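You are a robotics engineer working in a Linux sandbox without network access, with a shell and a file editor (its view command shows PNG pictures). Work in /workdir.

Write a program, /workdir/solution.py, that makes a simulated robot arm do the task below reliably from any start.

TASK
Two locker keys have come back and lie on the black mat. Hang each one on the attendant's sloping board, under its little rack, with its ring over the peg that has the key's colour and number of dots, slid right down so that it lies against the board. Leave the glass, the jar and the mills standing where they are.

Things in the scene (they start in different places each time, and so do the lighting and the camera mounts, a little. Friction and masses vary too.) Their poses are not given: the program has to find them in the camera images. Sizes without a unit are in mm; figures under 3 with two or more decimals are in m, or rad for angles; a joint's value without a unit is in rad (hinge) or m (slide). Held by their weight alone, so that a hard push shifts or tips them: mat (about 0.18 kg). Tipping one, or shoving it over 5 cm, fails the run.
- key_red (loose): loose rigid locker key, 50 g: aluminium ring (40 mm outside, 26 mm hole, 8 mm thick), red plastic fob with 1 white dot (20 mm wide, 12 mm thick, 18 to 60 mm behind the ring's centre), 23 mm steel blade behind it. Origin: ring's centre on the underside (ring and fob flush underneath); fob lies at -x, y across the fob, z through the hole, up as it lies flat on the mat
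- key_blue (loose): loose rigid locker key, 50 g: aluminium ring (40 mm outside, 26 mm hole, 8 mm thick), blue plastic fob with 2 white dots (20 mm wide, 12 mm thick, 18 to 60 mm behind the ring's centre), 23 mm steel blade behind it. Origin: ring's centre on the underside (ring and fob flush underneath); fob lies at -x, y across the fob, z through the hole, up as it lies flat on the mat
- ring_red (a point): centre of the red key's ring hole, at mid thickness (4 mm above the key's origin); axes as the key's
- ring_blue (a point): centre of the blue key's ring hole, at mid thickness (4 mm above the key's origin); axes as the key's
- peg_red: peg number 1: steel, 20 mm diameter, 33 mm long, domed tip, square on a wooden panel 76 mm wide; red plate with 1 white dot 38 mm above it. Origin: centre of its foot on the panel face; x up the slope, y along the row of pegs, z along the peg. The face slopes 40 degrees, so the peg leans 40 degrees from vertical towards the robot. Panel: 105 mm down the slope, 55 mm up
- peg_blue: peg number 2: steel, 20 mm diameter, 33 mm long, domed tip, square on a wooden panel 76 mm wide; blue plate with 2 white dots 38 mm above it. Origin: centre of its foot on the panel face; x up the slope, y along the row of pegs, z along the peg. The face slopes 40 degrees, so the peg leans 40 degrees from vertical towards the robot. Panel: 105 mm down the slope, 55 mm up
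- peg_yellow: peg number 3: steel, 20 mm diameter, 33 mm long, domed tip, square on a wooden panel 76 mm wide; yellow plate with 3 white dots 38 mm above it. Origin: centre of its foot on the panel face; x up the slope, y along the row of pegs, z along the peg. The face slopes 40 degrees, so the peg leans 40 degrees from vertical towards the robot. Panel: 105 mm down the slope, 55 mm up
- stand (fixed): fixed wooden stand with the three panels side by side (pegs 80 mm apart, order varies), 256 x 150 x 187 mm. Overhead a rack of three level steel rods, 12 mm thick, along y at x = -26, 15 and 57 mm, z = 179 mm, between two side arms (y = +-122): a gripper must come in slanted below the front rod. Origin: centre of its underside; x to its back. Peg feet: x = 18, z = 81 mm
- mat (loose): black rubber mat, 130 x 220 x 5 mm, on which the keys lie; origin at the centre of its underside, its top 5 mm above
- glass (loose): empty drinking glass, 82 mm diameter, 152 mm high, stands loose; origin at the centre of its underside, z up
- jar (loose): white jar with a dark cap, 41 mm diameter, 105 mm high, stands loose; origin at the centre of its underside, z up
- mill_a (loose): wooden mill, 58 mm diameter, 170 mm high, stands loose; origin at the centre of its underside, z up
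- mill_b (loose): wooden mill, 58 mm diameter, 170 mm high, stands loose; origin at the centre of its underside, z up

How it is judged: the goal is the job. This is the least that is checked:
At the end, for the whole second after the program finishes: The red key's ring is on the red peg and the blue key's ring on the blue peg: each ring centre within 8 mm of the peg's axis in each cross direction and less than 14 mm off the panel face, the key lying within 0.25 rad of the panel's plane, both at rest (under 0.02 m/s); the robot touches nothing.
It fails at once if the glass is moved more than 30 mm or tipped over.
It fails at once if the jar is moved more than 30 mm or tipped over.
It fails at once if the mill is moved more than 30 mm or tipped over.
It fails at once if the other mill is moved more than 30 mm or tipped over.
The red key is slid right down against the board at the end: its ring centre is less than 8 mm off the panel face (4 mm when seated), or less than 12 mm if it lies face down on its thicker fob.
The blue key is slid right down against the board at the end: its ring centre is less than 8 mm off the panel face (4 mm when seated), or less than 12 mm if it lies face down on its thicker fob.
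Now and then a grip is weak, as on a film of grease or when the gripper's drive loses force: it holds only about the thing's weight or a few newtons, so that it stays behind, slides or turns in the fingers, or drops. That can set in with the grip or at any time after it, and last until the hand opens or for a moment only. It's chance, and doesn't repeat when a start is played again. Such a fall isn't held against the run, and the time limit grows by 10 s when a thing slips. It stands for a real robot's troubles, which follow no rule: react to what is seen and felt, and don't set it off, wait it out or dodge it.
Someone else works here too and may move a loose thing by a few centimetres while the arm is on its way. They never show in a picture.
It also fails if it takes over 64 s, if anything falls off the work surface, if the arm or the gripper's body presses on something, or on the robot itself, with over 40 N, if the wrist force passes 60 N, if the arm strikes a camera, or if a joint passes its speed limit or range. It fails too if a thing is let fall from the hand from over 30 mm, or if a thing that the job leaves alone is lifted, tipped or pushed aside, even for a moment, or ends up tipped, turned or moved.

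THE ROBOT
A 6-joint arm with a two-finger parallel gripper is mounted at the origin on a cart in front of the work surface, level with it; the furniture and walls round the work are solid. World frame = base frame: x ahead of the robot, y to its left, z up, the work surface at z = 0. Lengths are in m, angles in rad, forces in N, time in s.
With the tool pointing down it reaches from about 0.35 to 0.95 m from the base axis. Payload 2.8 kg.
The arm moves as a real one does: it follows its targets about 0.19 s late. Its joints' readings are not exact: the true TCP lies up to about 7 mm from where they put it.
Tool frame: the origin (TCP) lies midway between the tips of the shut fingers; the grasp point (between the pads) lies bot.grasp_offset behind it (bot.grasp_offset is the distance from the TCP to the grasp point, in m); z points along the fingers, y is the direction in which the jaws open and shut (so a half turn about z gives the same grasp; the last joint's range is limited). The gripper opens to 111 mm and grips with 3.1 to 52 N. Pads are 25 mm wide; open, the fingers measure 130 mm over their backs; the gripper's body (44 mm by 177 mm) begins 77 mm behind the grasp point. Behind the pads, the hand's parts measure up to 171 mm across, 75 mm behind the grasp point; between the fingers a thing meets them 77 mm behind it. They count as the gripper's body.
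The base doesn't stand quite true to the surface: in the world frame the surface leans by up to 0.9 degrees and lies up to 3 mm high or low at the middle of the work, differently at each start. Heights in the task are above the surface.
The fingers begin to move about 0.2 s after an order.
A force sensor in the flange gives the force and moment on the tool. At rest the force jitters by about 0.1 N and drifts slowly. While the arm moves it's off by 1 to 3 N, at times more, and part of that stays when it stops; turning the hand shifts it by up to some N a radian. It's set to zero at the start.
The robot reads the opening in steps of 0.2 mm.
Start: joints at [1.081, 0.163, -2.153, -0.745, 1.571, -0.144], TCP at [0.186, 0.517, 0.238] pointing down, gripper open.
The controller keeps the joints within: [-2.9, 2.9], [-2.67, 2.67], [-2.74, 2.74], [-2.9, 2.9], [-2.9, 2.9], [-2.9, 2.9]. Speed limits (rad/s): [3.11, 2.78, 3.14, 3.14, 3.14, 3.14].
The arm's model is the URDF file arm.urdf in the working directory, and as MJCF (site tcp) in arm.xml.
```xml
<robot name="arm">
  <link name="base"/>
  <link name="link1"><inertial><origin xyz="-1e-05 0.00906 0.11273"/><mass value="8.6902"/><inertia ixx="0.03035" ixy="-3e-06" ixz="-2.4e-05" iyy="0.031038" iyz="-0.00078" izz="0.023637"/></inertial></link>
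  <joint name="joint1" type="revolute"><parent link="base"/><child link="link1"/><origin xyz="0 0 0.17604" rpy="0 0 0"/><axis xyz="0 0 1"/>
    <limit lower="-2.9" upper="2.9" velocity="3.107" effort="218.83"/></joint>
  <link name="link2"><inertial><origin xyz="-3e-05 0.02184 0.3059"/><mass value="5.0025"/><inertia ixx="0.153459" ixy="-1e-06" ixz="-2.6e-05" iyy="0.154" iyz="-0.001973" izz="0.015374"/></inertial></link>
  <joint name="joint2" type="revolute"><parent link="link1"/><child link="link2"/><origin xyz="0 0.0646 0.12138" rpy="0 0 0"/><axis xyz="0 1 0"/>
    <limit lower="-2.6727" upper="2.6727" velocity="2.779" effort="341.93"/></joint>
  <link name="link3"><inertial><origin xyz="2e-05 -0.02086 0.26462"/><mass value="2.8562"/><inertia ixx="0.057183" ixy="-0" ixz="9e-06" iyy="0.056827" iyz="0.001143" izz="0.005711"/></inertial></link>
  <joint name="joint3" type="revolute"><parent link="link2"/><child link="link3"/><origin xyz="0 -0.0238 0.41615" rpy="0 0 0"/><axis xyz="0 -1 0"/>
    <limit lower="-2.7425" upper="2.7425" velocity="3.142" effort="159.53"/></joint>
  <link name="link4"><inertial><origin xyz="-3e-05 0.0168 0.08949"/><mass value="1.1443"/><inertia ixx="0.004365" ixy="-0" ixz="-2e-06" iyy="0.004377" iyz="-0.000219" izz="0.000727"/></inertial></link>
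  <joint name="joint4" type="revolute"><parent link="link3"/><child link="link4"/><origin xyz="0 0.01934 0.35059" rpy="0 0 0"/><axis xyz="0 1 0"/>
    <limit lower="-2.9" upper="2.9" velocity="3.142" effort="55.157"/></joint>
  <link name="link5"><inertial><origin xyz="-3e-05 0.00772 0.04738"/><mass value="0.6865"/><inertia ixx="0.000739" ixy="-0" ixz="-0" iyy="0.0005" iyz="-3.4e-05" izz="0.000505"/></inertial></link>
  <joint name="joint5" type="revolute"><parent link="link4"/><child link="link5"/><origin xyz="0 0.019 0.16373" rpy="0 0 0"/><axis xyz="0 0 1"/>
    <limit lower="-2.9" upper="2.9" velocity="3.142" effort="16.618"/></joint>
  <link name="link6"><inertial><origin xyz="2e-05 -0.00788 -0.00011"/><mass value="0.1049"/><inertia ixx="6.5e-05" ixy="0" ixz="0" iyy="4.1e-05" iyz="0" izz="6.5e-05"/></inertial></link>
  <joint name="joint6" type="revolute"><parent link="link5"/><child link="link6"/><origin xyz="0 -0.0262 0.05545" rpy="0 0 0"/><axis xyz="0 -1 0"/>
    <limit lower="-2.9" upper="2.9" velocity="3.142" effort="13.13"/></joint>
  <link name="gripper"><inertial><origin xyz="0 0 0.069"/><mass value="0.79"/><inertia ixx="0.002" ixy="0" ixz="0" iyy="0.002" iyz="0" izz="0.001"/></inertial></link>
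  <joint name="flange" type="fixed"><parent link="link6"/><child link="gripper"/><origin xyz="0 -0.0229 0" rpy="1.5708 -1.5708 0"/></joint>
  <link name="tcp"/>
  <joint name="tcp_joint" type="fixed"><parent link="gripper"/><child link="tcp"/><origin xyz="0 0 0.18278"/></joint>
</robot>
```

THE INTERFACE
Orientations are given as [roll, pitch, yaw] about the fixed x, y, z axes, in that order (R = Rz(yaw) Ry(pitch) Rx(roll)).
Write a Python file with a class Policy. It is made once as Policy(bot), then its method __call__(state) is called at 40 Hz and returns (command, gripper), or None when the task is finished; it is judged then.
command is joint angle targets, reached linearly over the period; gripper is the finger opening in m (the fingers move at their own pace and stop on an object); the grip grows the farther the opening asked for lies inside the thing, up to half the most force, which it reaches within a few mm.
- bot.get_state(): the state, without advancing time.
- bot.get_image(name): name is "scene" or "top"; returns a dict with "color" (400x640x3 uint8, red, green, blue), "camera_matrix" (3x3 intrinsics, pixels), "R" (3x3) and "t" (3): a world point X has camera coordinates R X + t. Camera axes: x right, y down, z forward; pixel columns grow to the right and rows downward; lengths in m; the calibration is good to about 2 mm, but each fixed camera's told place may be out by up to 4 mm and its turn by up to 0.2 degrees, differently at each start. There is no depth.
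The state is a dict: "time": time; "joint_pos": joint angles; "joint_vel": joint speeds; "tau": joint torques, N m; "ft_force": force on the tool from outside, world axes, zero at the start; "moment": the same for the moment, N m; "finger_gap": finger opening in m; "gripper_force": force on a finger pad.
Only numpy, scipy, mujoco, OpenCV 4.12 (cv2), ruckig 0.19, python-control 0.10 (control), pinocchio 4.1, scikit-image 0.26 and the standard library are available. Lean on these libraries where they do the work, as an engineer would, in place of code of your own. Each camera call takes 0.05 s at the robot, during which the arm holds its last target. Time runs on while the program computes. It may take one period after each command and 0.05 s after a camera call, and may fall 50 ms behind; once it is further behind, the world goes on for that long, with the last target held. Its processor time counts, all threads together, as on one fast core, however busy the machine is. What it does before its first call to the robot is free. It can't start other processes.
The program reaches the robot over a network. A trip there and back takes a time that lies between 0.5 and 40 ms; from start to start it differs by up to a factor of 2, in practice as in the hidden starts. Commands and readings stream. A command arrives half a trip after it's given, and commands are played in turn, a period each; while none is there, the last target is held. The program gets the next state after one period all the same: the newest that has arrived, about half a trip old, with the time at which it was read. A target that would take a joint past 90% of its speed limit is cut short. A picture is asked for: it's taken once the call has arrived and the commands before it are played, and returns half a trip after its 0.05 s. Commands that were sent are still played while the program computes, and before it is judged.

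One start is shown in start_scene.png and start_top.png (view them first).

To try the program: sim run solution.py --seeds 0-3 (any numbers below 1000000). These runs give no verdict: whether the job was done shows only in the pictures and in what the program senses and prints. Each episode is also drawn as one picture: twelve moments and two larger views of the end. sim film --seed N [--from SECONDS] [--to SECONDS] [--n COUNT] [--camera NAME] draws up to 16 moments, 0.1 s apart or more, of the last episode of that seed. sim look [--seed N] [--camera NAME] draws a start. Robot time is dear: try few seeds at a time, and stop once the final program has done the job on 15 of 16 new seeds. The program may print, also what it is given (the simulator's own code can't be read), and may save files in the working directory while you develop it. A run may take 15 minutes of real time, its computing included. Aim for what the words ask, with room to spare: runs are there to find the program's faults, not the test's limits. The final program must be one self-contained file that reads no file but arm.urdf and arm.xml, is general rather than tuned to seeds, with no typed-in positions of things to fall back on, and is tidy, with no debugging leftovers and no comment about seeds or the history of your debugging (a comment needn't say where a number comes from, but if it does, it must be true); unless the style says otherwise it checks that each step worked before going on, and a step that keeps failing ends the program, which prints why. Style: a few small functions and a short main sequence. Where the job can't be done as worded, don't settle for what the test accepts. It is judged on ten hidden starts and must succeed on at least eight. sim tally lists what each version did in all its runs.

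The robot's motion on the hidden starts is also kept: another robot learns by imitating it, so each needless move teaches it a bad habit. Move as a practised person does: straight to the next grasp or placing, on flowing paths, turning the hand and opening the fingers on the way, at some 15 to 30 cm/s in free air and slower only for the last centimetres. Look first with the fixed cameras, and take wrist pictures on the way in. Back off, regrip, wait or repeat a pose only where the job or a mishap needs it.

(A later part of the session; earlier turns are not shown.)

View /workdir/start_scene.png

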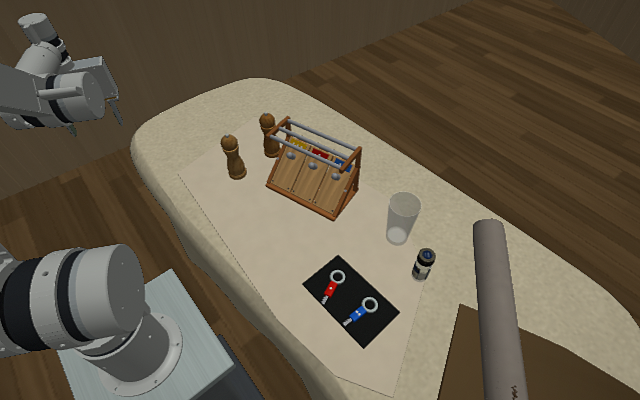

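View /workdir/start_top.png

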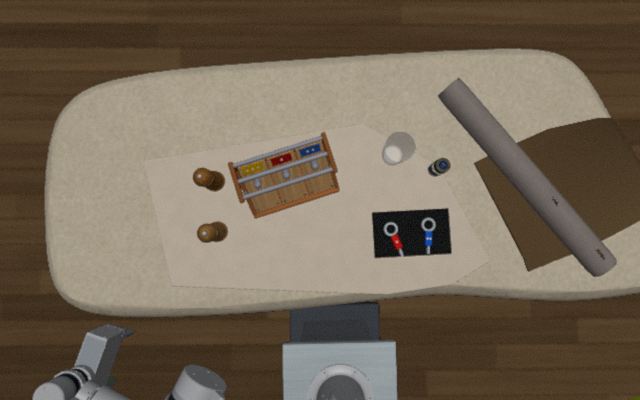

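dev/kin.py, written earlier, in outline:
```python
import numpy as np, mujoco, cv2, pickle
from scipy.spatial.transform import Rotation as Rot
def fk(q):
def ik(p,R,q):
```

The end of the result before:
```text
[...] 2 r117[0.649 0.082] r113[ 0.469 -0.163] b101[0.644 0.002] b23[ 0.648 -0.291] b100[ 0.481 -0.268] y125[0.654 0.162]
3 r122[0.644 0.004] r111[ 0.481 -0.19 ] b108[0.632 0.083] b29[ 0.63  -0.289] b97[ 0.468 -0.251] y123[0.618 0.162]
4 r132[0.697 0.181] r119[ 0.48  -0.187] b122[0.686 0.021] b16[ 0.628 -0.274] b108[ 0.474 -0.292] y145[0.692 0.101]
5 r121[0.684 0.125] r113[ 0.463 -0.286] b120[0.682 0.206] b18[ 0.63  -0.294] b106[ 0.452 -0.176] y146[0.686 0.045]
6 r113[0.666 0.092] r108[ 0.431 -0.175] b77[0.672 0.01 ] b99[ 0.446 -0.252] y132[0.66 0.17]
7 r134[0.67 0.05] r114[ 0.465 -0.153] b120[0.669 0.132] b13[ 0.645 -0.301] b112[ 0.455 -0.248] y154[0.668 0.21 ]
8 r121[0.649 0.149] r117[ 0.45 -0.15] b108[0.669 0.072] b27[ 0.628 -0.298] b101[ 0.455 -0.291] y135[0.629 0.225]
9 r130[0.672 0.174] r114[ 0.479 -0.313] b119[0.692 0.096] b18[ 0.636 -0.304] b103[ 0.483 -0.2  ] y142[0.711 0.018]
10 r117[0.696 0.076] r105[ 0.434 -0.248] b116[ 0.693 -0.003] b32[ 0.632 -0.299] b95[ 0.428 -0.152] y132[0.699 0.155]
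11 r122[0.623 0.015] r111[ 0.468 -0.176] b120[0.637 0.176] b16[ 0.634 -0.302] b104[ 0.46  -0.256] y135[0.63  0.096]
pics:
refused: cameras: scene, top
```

```bash
cd /workdir; cat > dev/exp1.py <<'E'
import numpy as np, pickle, time, sys, cv2
sys.path.insert(0,'/workdir/dev')
from kin import *
class Policy:
    def __init__(s,bot):
        s.bot=bot;s.g=s.main();s.log=[];s.pics=[];s.q=None;s.grip=.05
    def __call__(s,st):
        s.st=st
        if s.q is None:
            s.q=st['joint_pos'].copy();p,R=fk(s.q);s.x=np.r_[p,np.arctan2(R[1,0],R[0,0]),0]
        try: next(s.g)
        except StopIteration:
            pickle.dump((s.log,s.pics),open('/workdir/data/exp1.pkl','wb'));return None
        R=Rot.from_euler('ZY',[s.x[3],-s.x[4]]).as_matrix()@np.diag([1,-1,-1])
        s.q=ik(s.x[:3],R,s.q);s.log.append(dict(st,x=s.x.copy(),q=s.q.copy(),g=s.grip))
        return s.q,s.grip
    def go(s,x,T):
        a=s.x.copy()
        for u in np.linspace(0,1,int(T*40)+1)[1:]:
            s.x=a+(np.array(x)-a)*(10*u**3-15*u**4+6*u**5);yield
    def wait(s,T):
        for i in range(int(T*40)):yield
    def snap(s):
        s.pics.append(dict(scene=s.bot.get_image('scene'),top=s.bot.get_image('top'),st=s.bot.get_state(),x=s.x.copy()))
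    def main(s):
        s.snap()
        k=np.array([.465,-.153]);yaw=0.
        yield from s.go([.42,.05,.23,.3,0],2)
        yield from s.go([*k,.10,yaw,-.17],2);yield from s.wait(.5);s.snap()
        yield from s.go([*k,.04,yaw,-.17],.7);yield from s.wait(.5);s.snap()
        yield from s.go([*k,.04,yaw,0],.5);yield from s.wait(.5);s.snap()
        f0=s.st['ft_force'][2]
        while s.st['ft_force'][2]-f0<5 and s.x[2]>-.01:
            s.x[2]-=.02/40;yield
        s.x[2]=fk(s.st['joint_pos'])[0][2]+.0015
        yield from s.wait(.6);s.snap()
        s.grip=.005;yield from s.wait(1);s.snap()
        yield from s.go([*k,.10,yaw,0],1)
        u=np.array([.766,0,.643]);n=np.array([-.643,0,.766]);peg=np.array([.641,.05,.081])
        yield from s.go([*(peg-.07*u+.055*n),0,.7],2);yield from s.wait(.5);s.snap()
        yield from s.go([*(peg-.039*u+.045*n),0,.7],.7);yield from s.wait(.5);s.snap()
        f0=s.st['ft_force']
        for i in range(100):
            s.x[:3]-=n*.02/40;yield
            if np.linalg.norm(s.st['ft_force']-f0)>6:break
        s.x[:3]=fk(s.st['joint_pos'])[0]
        yield from s.wait(.6);s.snap()
        s.grip=.04;yield from s.wait(.7)
        yield from s.go([*(peg-.07*u+.06*n),0,.7],1);yield from s.wait(.5);s.snap()
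E
sim run dev/exp1.py --seeds 7; ls -R pics
```

```text
seed 7: stopped at 9.38 s: the force at the wrist passed 60 N (9.38 s)
  peaks (forces smoothed over 0.04 s; joint_speed as a share of its limit): {'wrist_N': 60.05, 'joint_speed': 0.38}
seed 7 drawn, picture: /workdir/pics/film_13_7.png
1 run
pics:
film_13_7.png
```

View /workdir/pics/film_13_7.png

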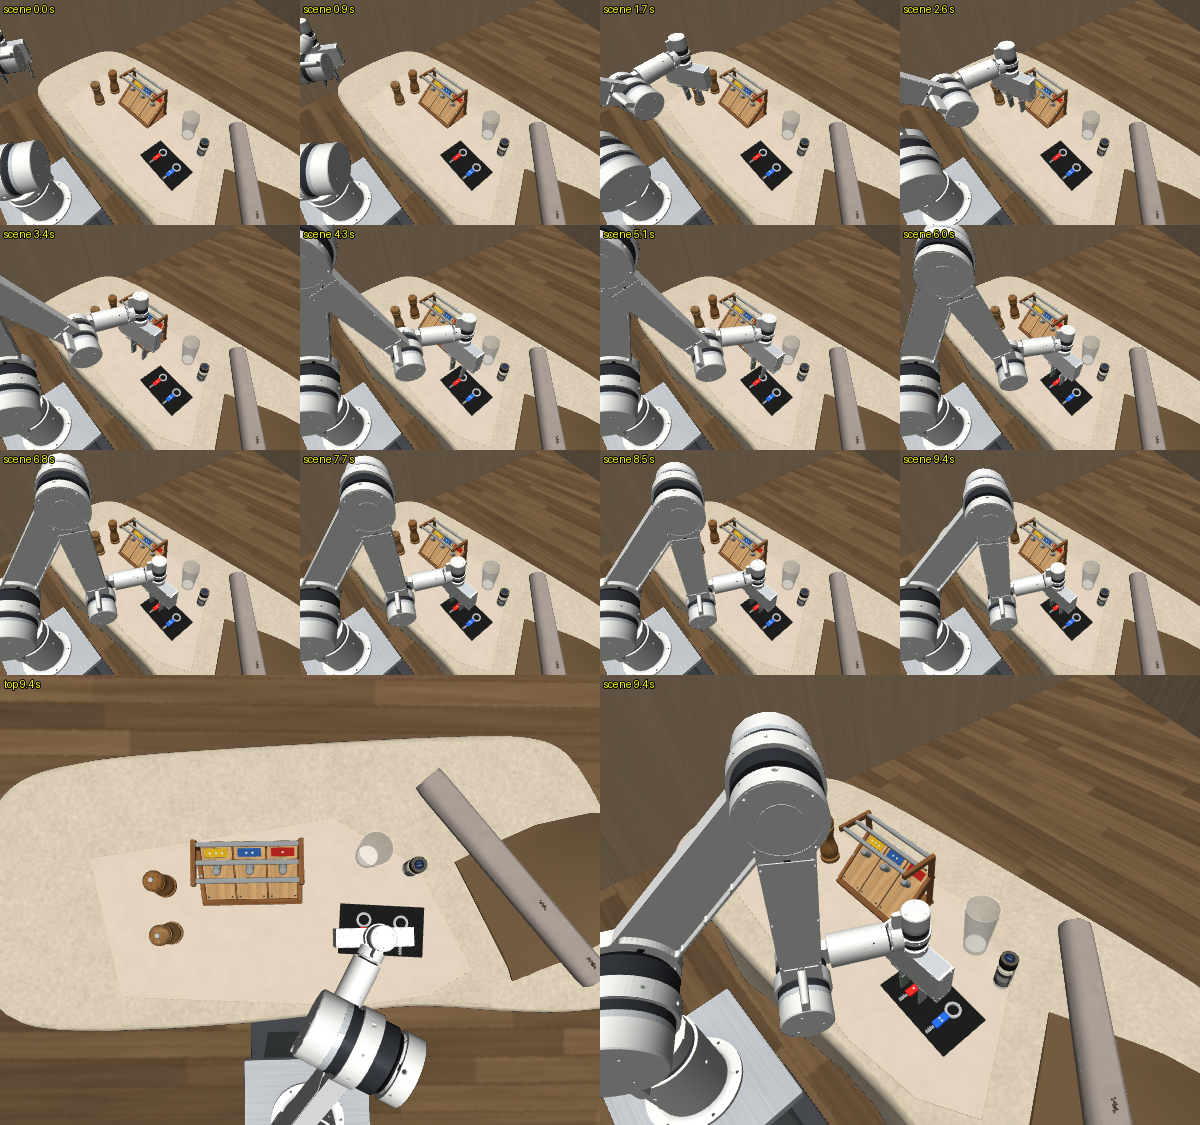

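```bash
cd /workdir; python - <<'E'
s=open('dev/exp1.py').read()
s=s.replace("s.log.append(dict(st,x=s.x.copy(),q=s.q.copy(),g=s.grip))","pickle.dump(dict(st,x=s.x.copy(),q=s.q.copy(),g=s.grip),s.f);s.f.flush()")
s=s.replace("s.grip=.05\n","s.grip=.05;s.f=open('/workdir/data/exp1.pkl','wb')\n")
s=s.replace("pickle.dump((s.log,s.pics),open('/workdir/data/exp1.pkl','wb'));","")
s=s.replace("s.pics.append(dict(","pickle.dump(dict(").replace("x=s.x.copy()))\n    def main","x=s.x.copy()),s.f)\n    def main")
s=s.replace("[*k,.04,yaw,0],.5","[*k,.018,yaw,0],.7").replace("f0<5","f0<3").replace("s.x[2]-=.02/40","s.x[2]-=.008/40").replace("n*.02/40","n*.008/40").replace("range(100)","range(260)").replace("f0)>6","f0)>4")
open('dev/exp1.py','w').write(s)
E
sim run dev/exp1.py --seeds 7
cat > dev/load.py <<'E'
import pickle,numpy as np
def load(f):
    L=[];P=[];f=open(f,'rb')
    while 1:
        try:o=pickle.load(f)
        except Exception:break
        (P if 'scene' in o or 'top' in o else L).append(o)
    return L,P
E
python -c "import matplotlib;print(matplotlib.__version__)"
cd dev; python - <<'E'
from load import *;from kin import *
np.set_printoptions(precision=1,suppress=True,linewidth=170)
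L,P=load('../data/exp1.pkl')
for i,l in enumerate(L):
    if i%6==0 or np.linalg.norm(l['ft_force'])>4 and i%2==0: print(f"{l['time']:.3f}",l['x'][:3]*1e3,(fk(l['joint_pos'])[0]-l['x'][:3])*1e3,l['ft_force'],l['moment']*100,f"{l['finger_gap']*1e3:.1f} {l['gripper_force']:.1f}")
E
```

```text
seed 7: ran (22.95 s)
  peaks (forces smoothed over 0.04 s; joint_speed as a share of its limit): {'wrist_N': 28.55, 'joint_speed': 0.49}
seed 7 drawn, picture: /workdir/pics/film_14_7.png
1 run
3.11.2
0.000 [186.2 517.  237.8] [-0.  0.  0.] [0. 0. 0.] [ 0.8 -0.3 -0.8] 110.9 0.0
0.292 [187.6 514.3 237.8] [-1.4  2.7  0. ] [-0.2 -0.1 -0.2] [-0.3 -1.7 -0.1] 110.9 0.0
0.442 [194.  501.6 237.6] [-7.8 15.3  0.1] [0.3 0.1 0.6] [ 2.5 -1.6  1.1] 106.9 0.0
0.592 [207.4 474.6 237.1] [-18.8  34.2  -2.1] [-0.7  0.5 -0.4] [4.3 2.1 1.2] 89.5 0.0
0.742 [228.3 433.  236.4] [-28.9  56.2  -0.6] [-1.2  0.9 -0.1] [ 5.7  2.8 -1.2] 71.1 0.0
0.892 [255.4 378.8 235.5] [-38.8  77.4   0.7] [-0.5  0.3 -0.7] [3.8 2.1 0.1] 53.5 0.0
1.042 [286.7 316.2 234.5] [-46.2  93.7   1.3] [-0.7  0.3 -0.7] [ 3.2  0.5 -0.7] 50.2 0.0
1.192 [319.5 250.8 233.4] [-49.2 102.8   2.7] [ 0.4 -0.6 -0.3] [0.2 1.3 0.1] 50.0 0.0
1.342 [350.8 188.3 232.3] [-46.7 103.7   5.2] [-1.1 -0.1  0.4] [-1.6  2.3  1.3] 50.0 0.0
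1.492 [377.9 134.1 231.4] [-41.2  94.5   5.9] [ 0.9 -0.7  0.7] [-4.7 -1.  -0.9] 50.0 0.0
1.642 [398.8  92.4 230.7] [-33.4  77.1   5.5] [-1.2 -1.   0.2] [-4.9 -1.8 -0.4] 50.0 0.0
1.792 [412.3  65.5 230.3] [-28.2  54.2   2.4] [ 0.  -4.4  0.9] [-7.3  2.8  0.4] 50.0 0.0
1.942 [418.6  52.7 230. ] [-18.8  31.1   0.3] [ 1.4 -1.  -1.5] [-8.  -2.5 -2.4] 50.0 0.0
2.092 [420.  50. 230.] [-10.1  12.2  -0.5] [-0.2 -2.2  0.2] [-7.5  0.6  0.4] 50.0 0.0
2.242 [420.1  49.5 229.7] [-3.8  3.7  0.3] [-0.8 -1.6 -0.1] [-5.5 -0.4 -0.7] 50.0 0.0
2.392 [420.9  45.8 227.3] [-2.3  5.2  2.5] [-0.  -1.2 -0.2] [-3.7  0.3 -0.8] 50.0 0.0
2.542 [423.1  36.2 221.2] [-3.  12.3  7.7] [-0.2 -0.9  0.6] [-2.1  0.8 -0.2] 50.0 0.0
2.692 [426.6  20.2 210.9] [-4.6 21.7 14.2] [ 0.3 -1.4  0.8] [-2.8  0.9 -1.4] 50.0 0.0
2.842 [431.5  -1.7 196.9] [-6.2 30.8 20.3] [ 0.  -1.5 -0.2] [-1.2 -1.  -1.9] 50.0 0.0
2.992 [437.3 -28.  180.1] [-8.5 38.5 24.4] [-0.3 -1.8  0.6] [-1.9 -1.8 -1. ] 50.0 0.0
3.142 [443.6 -56.3 162. ] [-9.3 43.3 27.6] [ 0.7 -1.5 -0.3] [-2.3 -3.3  0.1] 50.0 0.0
3.292 [449.7 -84.1 144.1] [-9.6 44.4 28.2] [-0.2 -2.8 -0. ] [-1.8 -4.5 -1.2] 50.0 0.0
3.442 [ 455.3 -109.1  128.1] [-9.1 41.5 26. ] [-0.5 -1.1  1.2] [-3.2 -6.  -0.8] 50.0 0.0
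3.592 [ 459.7 -129.2  115.2] [-8.1 35.2 21.5] [-0.4 -0.8 -0.6] [-5.7 -7.1 -0.2] 50.0 0.0
3.742 [ 462.8 -143.1  106.3] [-6.5 26.2 15.3] [-0.5 -1.4 -0. ] [ -6.3 -10.2  -0.4] 50.0 0.0
3.892 [ 464.5 -150.6  101.6] [-4.6 16.2  8.7] [-0.4 -2.1  0.8] [ -7.2 -10.3   0.2] 50.0 0.0
4.042 [ 465.  -152.9  100.1] [-2.2  7.4  3.8] [ 0.5 -1.4 -1.1] [ -6.  -12.    0.2] 50.0 0.0
4.192 [ 465. -153.  100.] [-0.6  2.2  1.3] [-0.3 -2.4 -0.2] [ -7.  -11.5  -1.1] 50.0 0.0
4.342 [ 465. -153.  100.] [-0.   0.6  0.7] [-0.4 -2.1 -0.2] [-6.8 -9.7 -1.8] 50.0 0.0
4.492 [ 465. -153.  100.] [0.2 0.2 0.6] [ 0.2 -1.7 -0.2] [ -5.8 -10.7  -1.1] 50.0 0.0
4.642 [ 465. -153.  100.] [0.1 0.1 0.3] [-0.4 -1.7 -0.1] [ -4.2 -10.5  -1.3] 50.0 0.0
4.958 [ 465.  -153.    93.8] [0.  0.  6.2] [-0.1 -1.8  0.4] [ -4.7 -10.6  -1. ] 50.0 0.0
5.108 [ 465. -153.   74.] [ 1.6 -0.7 24.8] [-0.1 -1.6  0.3] [-4.  -9.3 -0.4] 50.0 0.0
5.258 [ 465.  -153.    51.6] [ 5.4 -2.6 37.1] [ 0.5 -2.2  1.5] [ -6.3 -11.9  -0.4] 50.0 0.0
5.408 [ 465.  -153.    40.6] [ 4.9 -2.3 26.2] [ 0.4 -2.1 -0.2] [ -5.1 -10.4  -0.9] 50.0 0.0
5.558 [ 465. -153.   40.] [ 3.2 -1.5  7.7] [-0.3 -1.9 -0.9] [ -5.6 -11.5  -0.1] 50.0 0.0
5.708 [ 465. -153.   40.] [ 1.4 -0.6  1.2] [ 0.2 -2.  -0.3] [ -5.  -12.1  -2.4] 50.0 0.0
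5.858 [ 465. -153.   40.] [ 1.4 -0.7  1.4] [ 0.  -1.8  0.5] [ -5.4 -12.1  -1.2] 50.0 0.0
6.008 [ 465. -153.   40.] [ 1.  -0.5  1.4] [ 0.3 -2.   0.1] [ -6.8 -11.4  -1. ] 50.0 0.0
6.317 [ 465.  -153.    37.7] [ 0.1 -0.   2.4] [ 0.1 -2.   0.4] [ -6.2 -12.3  -0.9] 50.0 0.0
6.467 [ 465.  -153.    30.5] [ 0.6 -1.   9.6] [ 0.2 -1.9  0.5] [ -4.7 -11.4  -1.4] 50.0 0.0
6.617 [ 465.  -153.    22.2] [ 1.5 -1.5 14.2] [ 0.5 -2.3  1.5] [-3.9 -9.  -1.4] 50.0 0.0
6.767 [ 465.  -153.    18.2] [ 0.8 -1.4  9.5] [-0.3 -2.3  0.3] [-4.8 -5.  -1. ] 50.0 0.0
6.917 [ 465. -153.   18.] [-1.4 -0.7  0.9] [-0.4 -2.1  0. ] [-6.2 -0.7 -1.8] 50.0 0.0
7.067 [ 465. -153.   18.] [-1.7 -0.3 -1.6] [-0.7 -2.1  0.1] [-4.3  0.4 -1.4] 50.0 0.0
7.217 [ 465. -153.   18.] [-0.1 -0.5  0.2] [-0.3 -1.7  0.5] [-4.4  1.1 -1.1] 50.0 0.0
7.367 [ 465.  -153.    17.8] [ 0.3 -0.3  0.9] [-0.4 -1.5  0.2] [-4.4 -0.4 -1.3] 50.0 0.0
7.683 [ 465.  -153.    16.6] [ 0.3 -0.1  1.9] [-0.3 -1.7  0.2] [-4.7 -0.5 -1.1] 50.0 0.0
7.833 [ 465.  -153.    15.4] [-0.1  0.1  1.8] [-0.3 -1.6  0. ] [-5.   0.4 -1. ] 50.0 0.0
7.983 [ 465.  -153.    14.2] [-0.5  0.4  1.6] [-0.2 -2.1  0.1] [-6.1 -0.6 -1.1] 50.0 0.0
8.133 [ 465. -153.   13.] [-0.8  0.5  1.5] [-0.3 -2.   0.4] [-4.   0.3 -0.9] 50.0 0.0
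8.283 [ 465.  -153.    11.8] [-1.1  0.7  1.4] [-0.2 -2.3  0.1] [-6.3  1.4 -2.4] 50.0 0.0
8.433 [ 465.  -153.    10.6] [-1.5  0.9  1.3] [-0.6 -2.   0.4] [-5.4  0.8 -2.1] 50.0 0.0
8.583 [ 465.  -153.     9.4] [-1.8  1.1  1.2] [ 0.  -2.   0.8] [-5.4 -0.  -1.9] 50.0 0.0
8.733 [ 465.  -153.     8.2] [-0.9  0.6  1.6] [-0.5 -2.3  0.3] [-5.1  0.2 -0.8] 50.0 0.0
8.883 [ 465. -153.    7.] [-0.4  0.3  1.8] [-0.2 -2.2 -0. ] [-6.   1.4 -1.2] 50.0 0.0
9.033 [ 465.  -153.     5.8] [-0.3 -0.1  1.8] [-0.4 -1.6  0.4] [-4.6  1.6 -1.4] 50.0 0.0
9.183 [ 465.  -153.     4.6] [-0.2 -0.4  1.9] [-0.  -1.6 -0.2] [-3.5  0.2 -1.1] 50.0 0.0
9.333 [ 465.  -153.     6.9] [-0.1 -0.4 -1.5] [-4.2 -0.7  7.6] [45.7 76.4 11.5] 50.0 4.0
9.383 [ 465.  -153.     6.9] [-0.  -0.5 -1.6] [-10.6   1.9  18. ] [123.6 202.5  27.8] 50.0 9.0
9.433 [ 465.  -153.     6.9] [ 0.1 -0.5 -1.7] [-14.5   3.   24.4] [170.9 280.2  39.6] 50.0 12.3
9.483 [ 465.  -153.     6.9] [ 0.1 -0.5 -1.7] [-13.8   2.9  24. ] [163.8 272.   37.8] 50.0 11.9
9.533 [ 465.  -153.     6.9] [ 0.1 -0.5 -1.7] [-13.8   3.1  23.6] [162.7 271.2  38.6] 50.0 11.8
9.583 [ 465.  -153.     6.9] [ 0.1 -0.5 -1.7] [-13.6   2.6  23.7] [163.9 272.2  37.6] 50.0 11.8
9.633 [ 465.  -153.     6.9] [ 0.1 -0.5 -1.7] [-13.8   2.9  23.9] [163.4 270.5  38.1] 50.0 11.9
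9.683 [ 465.  -153.     6.9] [ 0.1 -0.5 -1.7] [-13.5   2.6  23.9] [162.  271.3  37.2] 50.0 11.8
9.733 [ 465.  -153.     6.9] [ 0.1 -0.5 -1.7] [-13.7   3.   23.7] [164.2 271.4  38.1] 50.0 11.9
9.783 [ 465.  -153.     6.9] [ 0.1 -0.5 -1.7] [-13.8   3.1  23.7] [163.3 271.8  38.3] 50.0 11.8
9.833 [ 465.  -153.     6.9] [ 0.1 -0.5 -1.7] [-14.    2.9  23.6] [162.2 272.1  39. ] 50.0 11.8
9.883 [ 465.  -153.     6.9] [ 0.1 -0.5 -1.7] [-13.7   2.8  23.8] [163.5 270.9  38. ] 50.0 11.9
9.933 [ 465.  -153.     6.9] [ 0.1 -0.5 -1.7] [-13.8   2.5  23.7] [163.2 271.5  37.9] 50.0 11.9
10.142 [ 465.  -153.     6.9] [ 0.1 -0.5 -1.7] [-14.1   2.9  23.8] [163.  271.3  38.2] 50.0 11.8
10.192 [ 465.  -153.     6.9] [ 0.1 -0.5 -1.7] [-13.8   2.8  24.1] [162.2 271.7  38.3] 50.0 11.8
10.242 [ 465.  -153.     6.9] [ 0.1 -0.5 -1.7] [-13.6   2.7  24. ] [163.5 271.9  37.6] 50.0 11.9
10.292 [ 465.  -153.     6.9] [ 0.1 -0.5 -1.7] [-13.8   3.2  23.7] [163.6 270.6  38.3] 50.0 11.9
10.342 [ 465.  -153.     6.9] [ 0.1 -0.3 -1.7] [-16.3   6.8  25.6] [249.3 315.3  43.4] 49.5 12.9
10.392 [ 465.  -153.     6.9] [ 0.6  0.6 -1.7] [-4.   8.3 14.3] [244.5  60.1   5.1] 45.9 7.0
10.442 [ 465.  -153.     6.9] [ 0.7  0.7 -1.7] [-1.7  7.2 12. ] [207.2  15.6   0.3] 40.7 6.0
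10.492 [ 465.  -153.     6.9] [ 0.7  0.7 -1.7] [-1.3  6.6 11.3] [191.5  13.8   0.5] 34.9 5.7
10.542 [ 465.  -153.     6.9] [ 0.7  0.7 -1.7] [-1.5  6.6 11.2] [184.4  11.6   0.8] 28.8 5.5
10.592 [ 465.  -153.     6.9] [ 0.7  0.7 -1.7] [-1.   6.  10.6] [165.6   6.5  -0.7] 22.7 8.9
10.642 [ 465.  -153.     6.9] [ 0.7  0.6 -1.7] [-0.   3.   9.4] [106.3 -11.8   0.9] 19.8 28.5
10.692 [ 465.  -153.     6.9] [ 0.7  0.6 -1.7] [-0.1  3.1  9.3] [107.4 -11.    3. ] 19.8 28.5
10.742 [ 465.  -153.     6.9] [ 0.7  0.6 -1.7] [0.  3.2 9.4] [106.   -9.7   0.4] 19.8 28.5
10.792 [ 465.  -153.     6.9] [ 0.7  0.6 -1.7] [0.  2.9 9.5] [106.   -9.8   3. ] 19.8 28.5
10.842 [ 465.  -153.     6.9] [ 0.7  0.6 -1.7] [-0.4  3.   9.3] [106.2  -9.5   1.3] 19.8 28.5
10.892 [ 465.  -153.     6.9] [ 0.7  0.6 -1.7] [-0.2  3.2  9.2] [105.7 -10.    1.1] 19.8 28.5
10.942 [ 465.  -153.     6.9] [ 0.7  0.6 -1.7] [-0.1  3.   9.4] [106.  -10.5   2.8] 19.8 28.5
10.992 [ 465.  -153.     6.9] [ 0.7  0.6 -1.7] [-0.2  3.1  9.5] [105.6 -10.8   1.9] 19.8 28.5
11.042 [ 465.  -153.     6.9] [ 0.7  0.6 -1.7] [-0.5  3.1  9.2] [105.3 -10.2   2.5] 19.8 28.5
11.092 [ 465.  -153.     6.9] [ 0.7  0.6 -1.7] [-0.1  2.9  9.3] [107.4  -9.6   2.4] 19.8 28.5
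11.308 [ 465.  -153.     7.2] [ 0.7  0.6 -2. ] [-0.1  3.   9.6] [106.8 -10.8   0.5] 19.8 28.5
11.358 [ 465.  -153.     8.4] [ 0.7  0.6 -3.2] [-0.3  3.2  9.7] [105.8  -9.9   3.2] 19.8 28.5
11.408 [ 465.  -153.    10.7] [ 0.7  0.6 -5.5] [-0.2  3.   9.4] [105.8 -10.3   1.5] 19.8 28.5
11.458 [ 465.  -153.    14.2] [ 0.7  0.6 -9. ] [0.2 3.  8.1] [103.9 -13.1   0.8] 19.8 28.1
11.608 [ 465.  -153.    32.5] [  0.2   0.2 -25.4] [-0.4 -2.4 -0.9] [-4.9  2.6 -1.2] 19.8 25.8
11.758 [ 465.  -153.    57.8] [  2.5  -1.3 -36.4] [-0.4 -2.5 -0.6] [-4.2  0.6 -1.5] 19.8 25.8
11.908 [ 465.  -153.    81.6] [  3.4  -1.7 -38. ] [-0.7 -1.3 -0.3] [-5.   1.4 -2.1] 19.8 25.8
12.058 [ 465.  -153.    96.2] [  4.5  -2.3 -27.1] [-0.2 -1.8 -1. ] [-7.   1.5 -1.8] 19.8 25.8
12.208 [ 465. -153.  100.] [  4.3  -2.2 -10. ] [ 0.2 -1.6  0.4] [-4.8  2.1 -1.9] 19.8 25.8
12.358 [ 465.2 -152.5  100. ] [ 2.7 -2.  -0.5] [-0.2 -2.3 -0.5] [-4.4  4.7 -2.5] 19.8 25.8
12.508 [ 466.8 -148.8   99.5] [-0.4 -5.2  0.2] [-0.7 -2.  -0.6] [-5.3  2.9 -0.4] 19.8 25.8
12.658 [ 470.9 -139.2   98.5] [ -5.8 -14.1   0.8] [-0.3 -1.5 -1.2] [-3.2  2.3 -1.6] 19.8 25.8
12.808 [ 477.8 -123.2   96.8] [ -8.7 -25.    5.4] [-0.5 -2.5 -0.1] [-7.1  5.1 -1.7] 19.8 25.8
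12.958 [ 487.2 -101.3   94.4] [-12.4 -34.8   6.6] [-1.1 -2.   0.4] [-6.   9.  -1.3] 19.8 25.8
13.108 [498.4 -75.   91.6] [-15.  -43.1   7.7] [-1.  -2.7  0.9] [-6.2 12.9 -1.8] 19.8 25.8
13.258 [510.5 -46.7  88.5] [-16.2 -48.4   8.2] [-0.2 -2.  -0.5] [-6.2 18.1 -3. ] 19.8 25.8
13.408 [522.5 -18.9  85.5] [-16.2 -49.7   7.5] [-0.9 -2.7 -0.4] [-3.  24.1 -2.2] 19.8 25.8
13.558 [533.2   6.1  82.8] [-18.7 -45.8   4.3] [-1.3 -3.1 -1. ] [-1.8 34.6 -2.8] 19.8 25.8
13.708 [541.8  26.2  80.7] [-16.2 -38.3   2.5] [-1.6 -2.4 -0.7] [-0.  36.6 -1.2] 19.8 25.8
13.858 [547.8  40.1  79.2] [-12.7 -29.2   1. ] [-1.3 -2.  -0.9] [-0.7 42.2 -2.8] 19.8 25.8
14.008 [551.   47.6  78.4] [ -8.7 -18.9  -0.1] [-1.7 -2.1 -0.8] [-1.  44.9 -0.9] 19.8 25.8
14.158 [552.   49.9  78.1] [-4.9 -9.7 -0.5] [-2.3 -2.1  0.1] [-2.  49.  -3.4] 19.8 25.8
14.308 [552.   50.   78.1] [-1.6 -3.4 -0. ] [-1.8 -1.8 -0.1] [-0.8 49.1 -2. ] 19.8 25.8
14.458 [552.   50.   78.1] [-0.4 -1.1  0.4] [-1.5 -2.4 -0.3] [-2.7 50.7 -2.6] 19.8 25.8
14.608 [552.   50.   78.1] [ 0.  -0.5  0.6] [-1.6 -2.4 -0.5] [-2.2 50.8 -3.1] 19.8 25.8
14.758 [552.   50.   78.1] [ 0.  -0.2  0.3] [-1.4 -2.2 -0.4] [-2.6 51.6 -3.1] 19.8 25.8
15.067 [555.1  50.   79.4] [-3.1 -0.  -1.2] [-1.4 -2.4 -0.3] [-2.3 51.7 -3.3] 19.8 25.8
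15.217 [565.1  50.   83.4] [-12.2   0.   -4.9] [-1.3 -2.4 -0.1] [-2.7 50.2 -3.9] 19.8 25.8
15.367 [576.4  50.   88. ] [-18.3   0.1 -10.7] [-1.5 -2.3  0. ] [-2.7 55.4 -3.5] 19.8 25.8
15.517 [581.9  50.   90.3] [-12.    0.   -5.3] [-1.9 -1.4 -0. ] [-2.  50.7 -2.7] 19.8 25.8
15.667 [582.2  50.   90.4] [-3.3 -0.   0.4] [-1.6 -2.5 -0. ] [-2.7 48.8 -2.5] 19.8 25.8
15.817 [582.2  50.   90.4] [-0.7  0.   0.5] [-1.7 -1.6 -0.3] [-1.3 50.3 -2.3] 19.8 25.8
15.967 [582.2  50.   90.4] [-0.4  0.  -0.5] [-2.  -1.9  0.1] [-1.8 50.3 -1.7] 19.8 25.8
16.117 [582.3  50.   90.2] [-0.4  0.  -0.5] [-1.5 -1.8  0.5] [-2.3 50.1 -1.9] 19.8 25.8
16.433 [583.1  50.   89.3] [-0.8 -0.   1.2] [-1.7 -2.   0.1] [-1.7 51.1 -4. ] 19.8 25.8
16.583 [583.9  50.   88.4] [-0.8 -0.   2.4] [-2.  -1.9  0.4] [-1.1 50.4 -2.1] 19.8 25.8
16.733 [584.6  50.   87.5] [-0.5 -0.   3.3] [-1.7 -1.9 -0.2] [-1.4 51.5 -2.4] 19.8 25.8
16.883 [585.4  50.   86.6] [-0.1 -0.   4.4] [-1.2 -2.1 -0.2] [-2.6 51.4 -2.2] 19.8 25.8
17.033 [586.2  50.   85.6] [-0.3  0.   3.9] [-1.5 -1.9  0.2] [-2.8 50.1 -2.7] 19.8 25.8
17.183 [586.9  50.   84.7] [-1.  -0.1  2.1] [-1.4 -1.8  0.5] [-2.7 50.4 -2.8] 19.8 25.8
17.333 [587.7  50.   83.8] [-1.2 -0.1  1.6] [-1.7 -2.   0.1] [-1.9 49.7 -2.4] 19.8 25.8
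17.483 [588.5  50.   82.9] [-1.2 -0.1  1.6] [-1.6 -2.2 -0.1] [-1.3 49.6 -2.5] 19.8 25.8
17.633 [589.3  50.   82. ] [-1.2 -0.   1.5] [-1.7 -2.1  0.4] [-2.4 49.5 -1.6] 19.8 25.8
17.783 [590.  50.  81.] [-1.2 -0.   1.5] [-1.6 -1.7 -0.1] [-2.  50.9 -1.6] 19.8 25.8
17.933 [590.8  50.   80.1] [-1.2 -0.   1.5] [-1.4 -1.7  0.2] [-1.6 51.1 -1.6] 19.8 25.8
18.083 [591.6  50.   79.2] [-1.2  0.   1.5] [-1.8 -1.9  0.3] [-0.5 50.3 -3.5] 19.8 25.8
18.233 [592.4  50.   78.3] [-1.2  0.   1.5] [-2.1 -1.8  0.6] [-0.5 48.6 -0.2] 19.8 25.8
18.383 [593.1  50.   77.4] [-1.2  0.2  1.6] [-2.3  0.   1.5] [24.7 38.5 29. ] 19.8 25.8
18.533 [592.6  50.4  78.3] [ 0.1  0.  -0.1] [-3.   2.   2.8] [53. 33. 64.] 19.8 25.8
18.583 [592.6  50.4  78.3] [ 0.4  0.1 -0.4] [-3.6  2.8  3.1] [62.6 29.7 79.9] 19.8 25.8
18.633 [592.6  50.4  78.3] [ 0.5  0.2 -0.7] [-1.7  2.7  2.5] [63.6 10.2 79.4] 19.8 25.9
18.683 [592.6  50.4  78.3] [ 0.5  0.2 -0.7] [-2.1  1.9  2.1] [51.2 21.5 64.1] 19.8 25.9
18.833 [592.6  50.4  78.3] [ 0.5  0.3 -0.7] [-1.9  1.7  2.1] [49.7 24.5 62.8] 19.8 25.9
18.983 [592.6  50.4  78.3] [ 0.5  0.3 -0.7] [-1.8  1.7  2.1] [50.4 23.3 62.4] 19.8 25.9
19.292 [592.6  50.4  78.3] [ 0.5  0.2 -0.7] [-1.7  3.1  2.3] [70.1 16.4 87.3] 19.8 25.9
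19.342 [592.6  50.4  78.3] [ 0.4  0.2 -0.7] [-1.9  3.7  2.5] [70.1 17.8 87.7] 19.8 25.9
19.392 [592.6  50.4  78.3] [ 0.4  0.2 -0.7] [-1.4  3.4  2.5] [71.1 16.1 87.3] 19.8 25.9
19.442 [592.6  50.4  78.3] [ 0.5  0.2 -0.7] [-1.8  3.2  2.2] [71.1 18.1 88.3] 19.8 25.9
19.492 [592.6  50.4  78.3] [ 0.5  0.2 -0.7] [-1.7  3.3  2.5] [72.4 17.2 87.4] 19.8 25.9
19.592 [592.6  50.4  78.3] [ 0.4 -0.9 -0.8] [-1.9 -1.9  0.4] [-0.7 46.1 -1.7] 26.6 0.0
19.742 [592.6  50.4  78.3] [ 0.4 -0.9 -0.8] [-1.6 -1.9  0.2] [-2.1 45.2 -2.3] 38.9 0.0
19.892 [592.6  50.4  78.3] [-0.2 -0.9 -1.1] [-1.3 -1.6  0.6] [-1.9 44.9 -2.9] 40.1 0.0
20.042 [592.2  50.4  78.3] [-0.  -0.9 -1.2] [-1.6 -2.   0.3] [-2.6 45.3 -2.9] 40.1 0.0
20.192 [588.   50.4  78.7] [ 4.1 -0.8 -1.2] [-1.4 -1.7  0.6] [-2.  44.3 -2.6] 40.1 0.0
20.342 [578.7  50.3  79.5] [11.4 -0.6 -2.8] [-1.3 -2.1 -0.2] [-1.7 47.  -2.9] 40.1 0.0
20.492 [566.6  50.2  80.5] [18.2  0.4  1.4] [-1.1 -2.   1.1] [-1.9 42.  -4.2] 40.1 0.0
20.642 [555.9  50.1  81.4] [18.2  1.7  1.4] [-1.  -2.1  0.7] [-2.  43.5 -4.5] 40.1 0.0
20.792 [550.   50.   81.9] [12.   2.8 -1. ] [-0.7 -1.5  0.6] [-0.7 44.6 -0.9] 40.1 0.0
20.942 [548.8  50.   81.9] [ 4.7  1.4 -1.1] [-1.3 -2.2  0.3] [-2.1 45.9 -2.1] 40.1 0.0
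21.092 [548.8  50.   81.9] [ 1.2  0.4 -0.5] [-1.6 -1.9  0.1] [-2.9 45.6 -2.6] 40.1 0.0
21.242 [548.8  50.   81.9] [0.4 0.1 0.1] [-1.4 -2.2  0.7] [-2.1 43.8 -2.5] 40.1 0.0
21.392 [548.8  50.   81.9] [0.2 0.  0.3] [-1.5 -2.1  0.5] [-2.7 43.9 -2.2] 40.1 0.0
```

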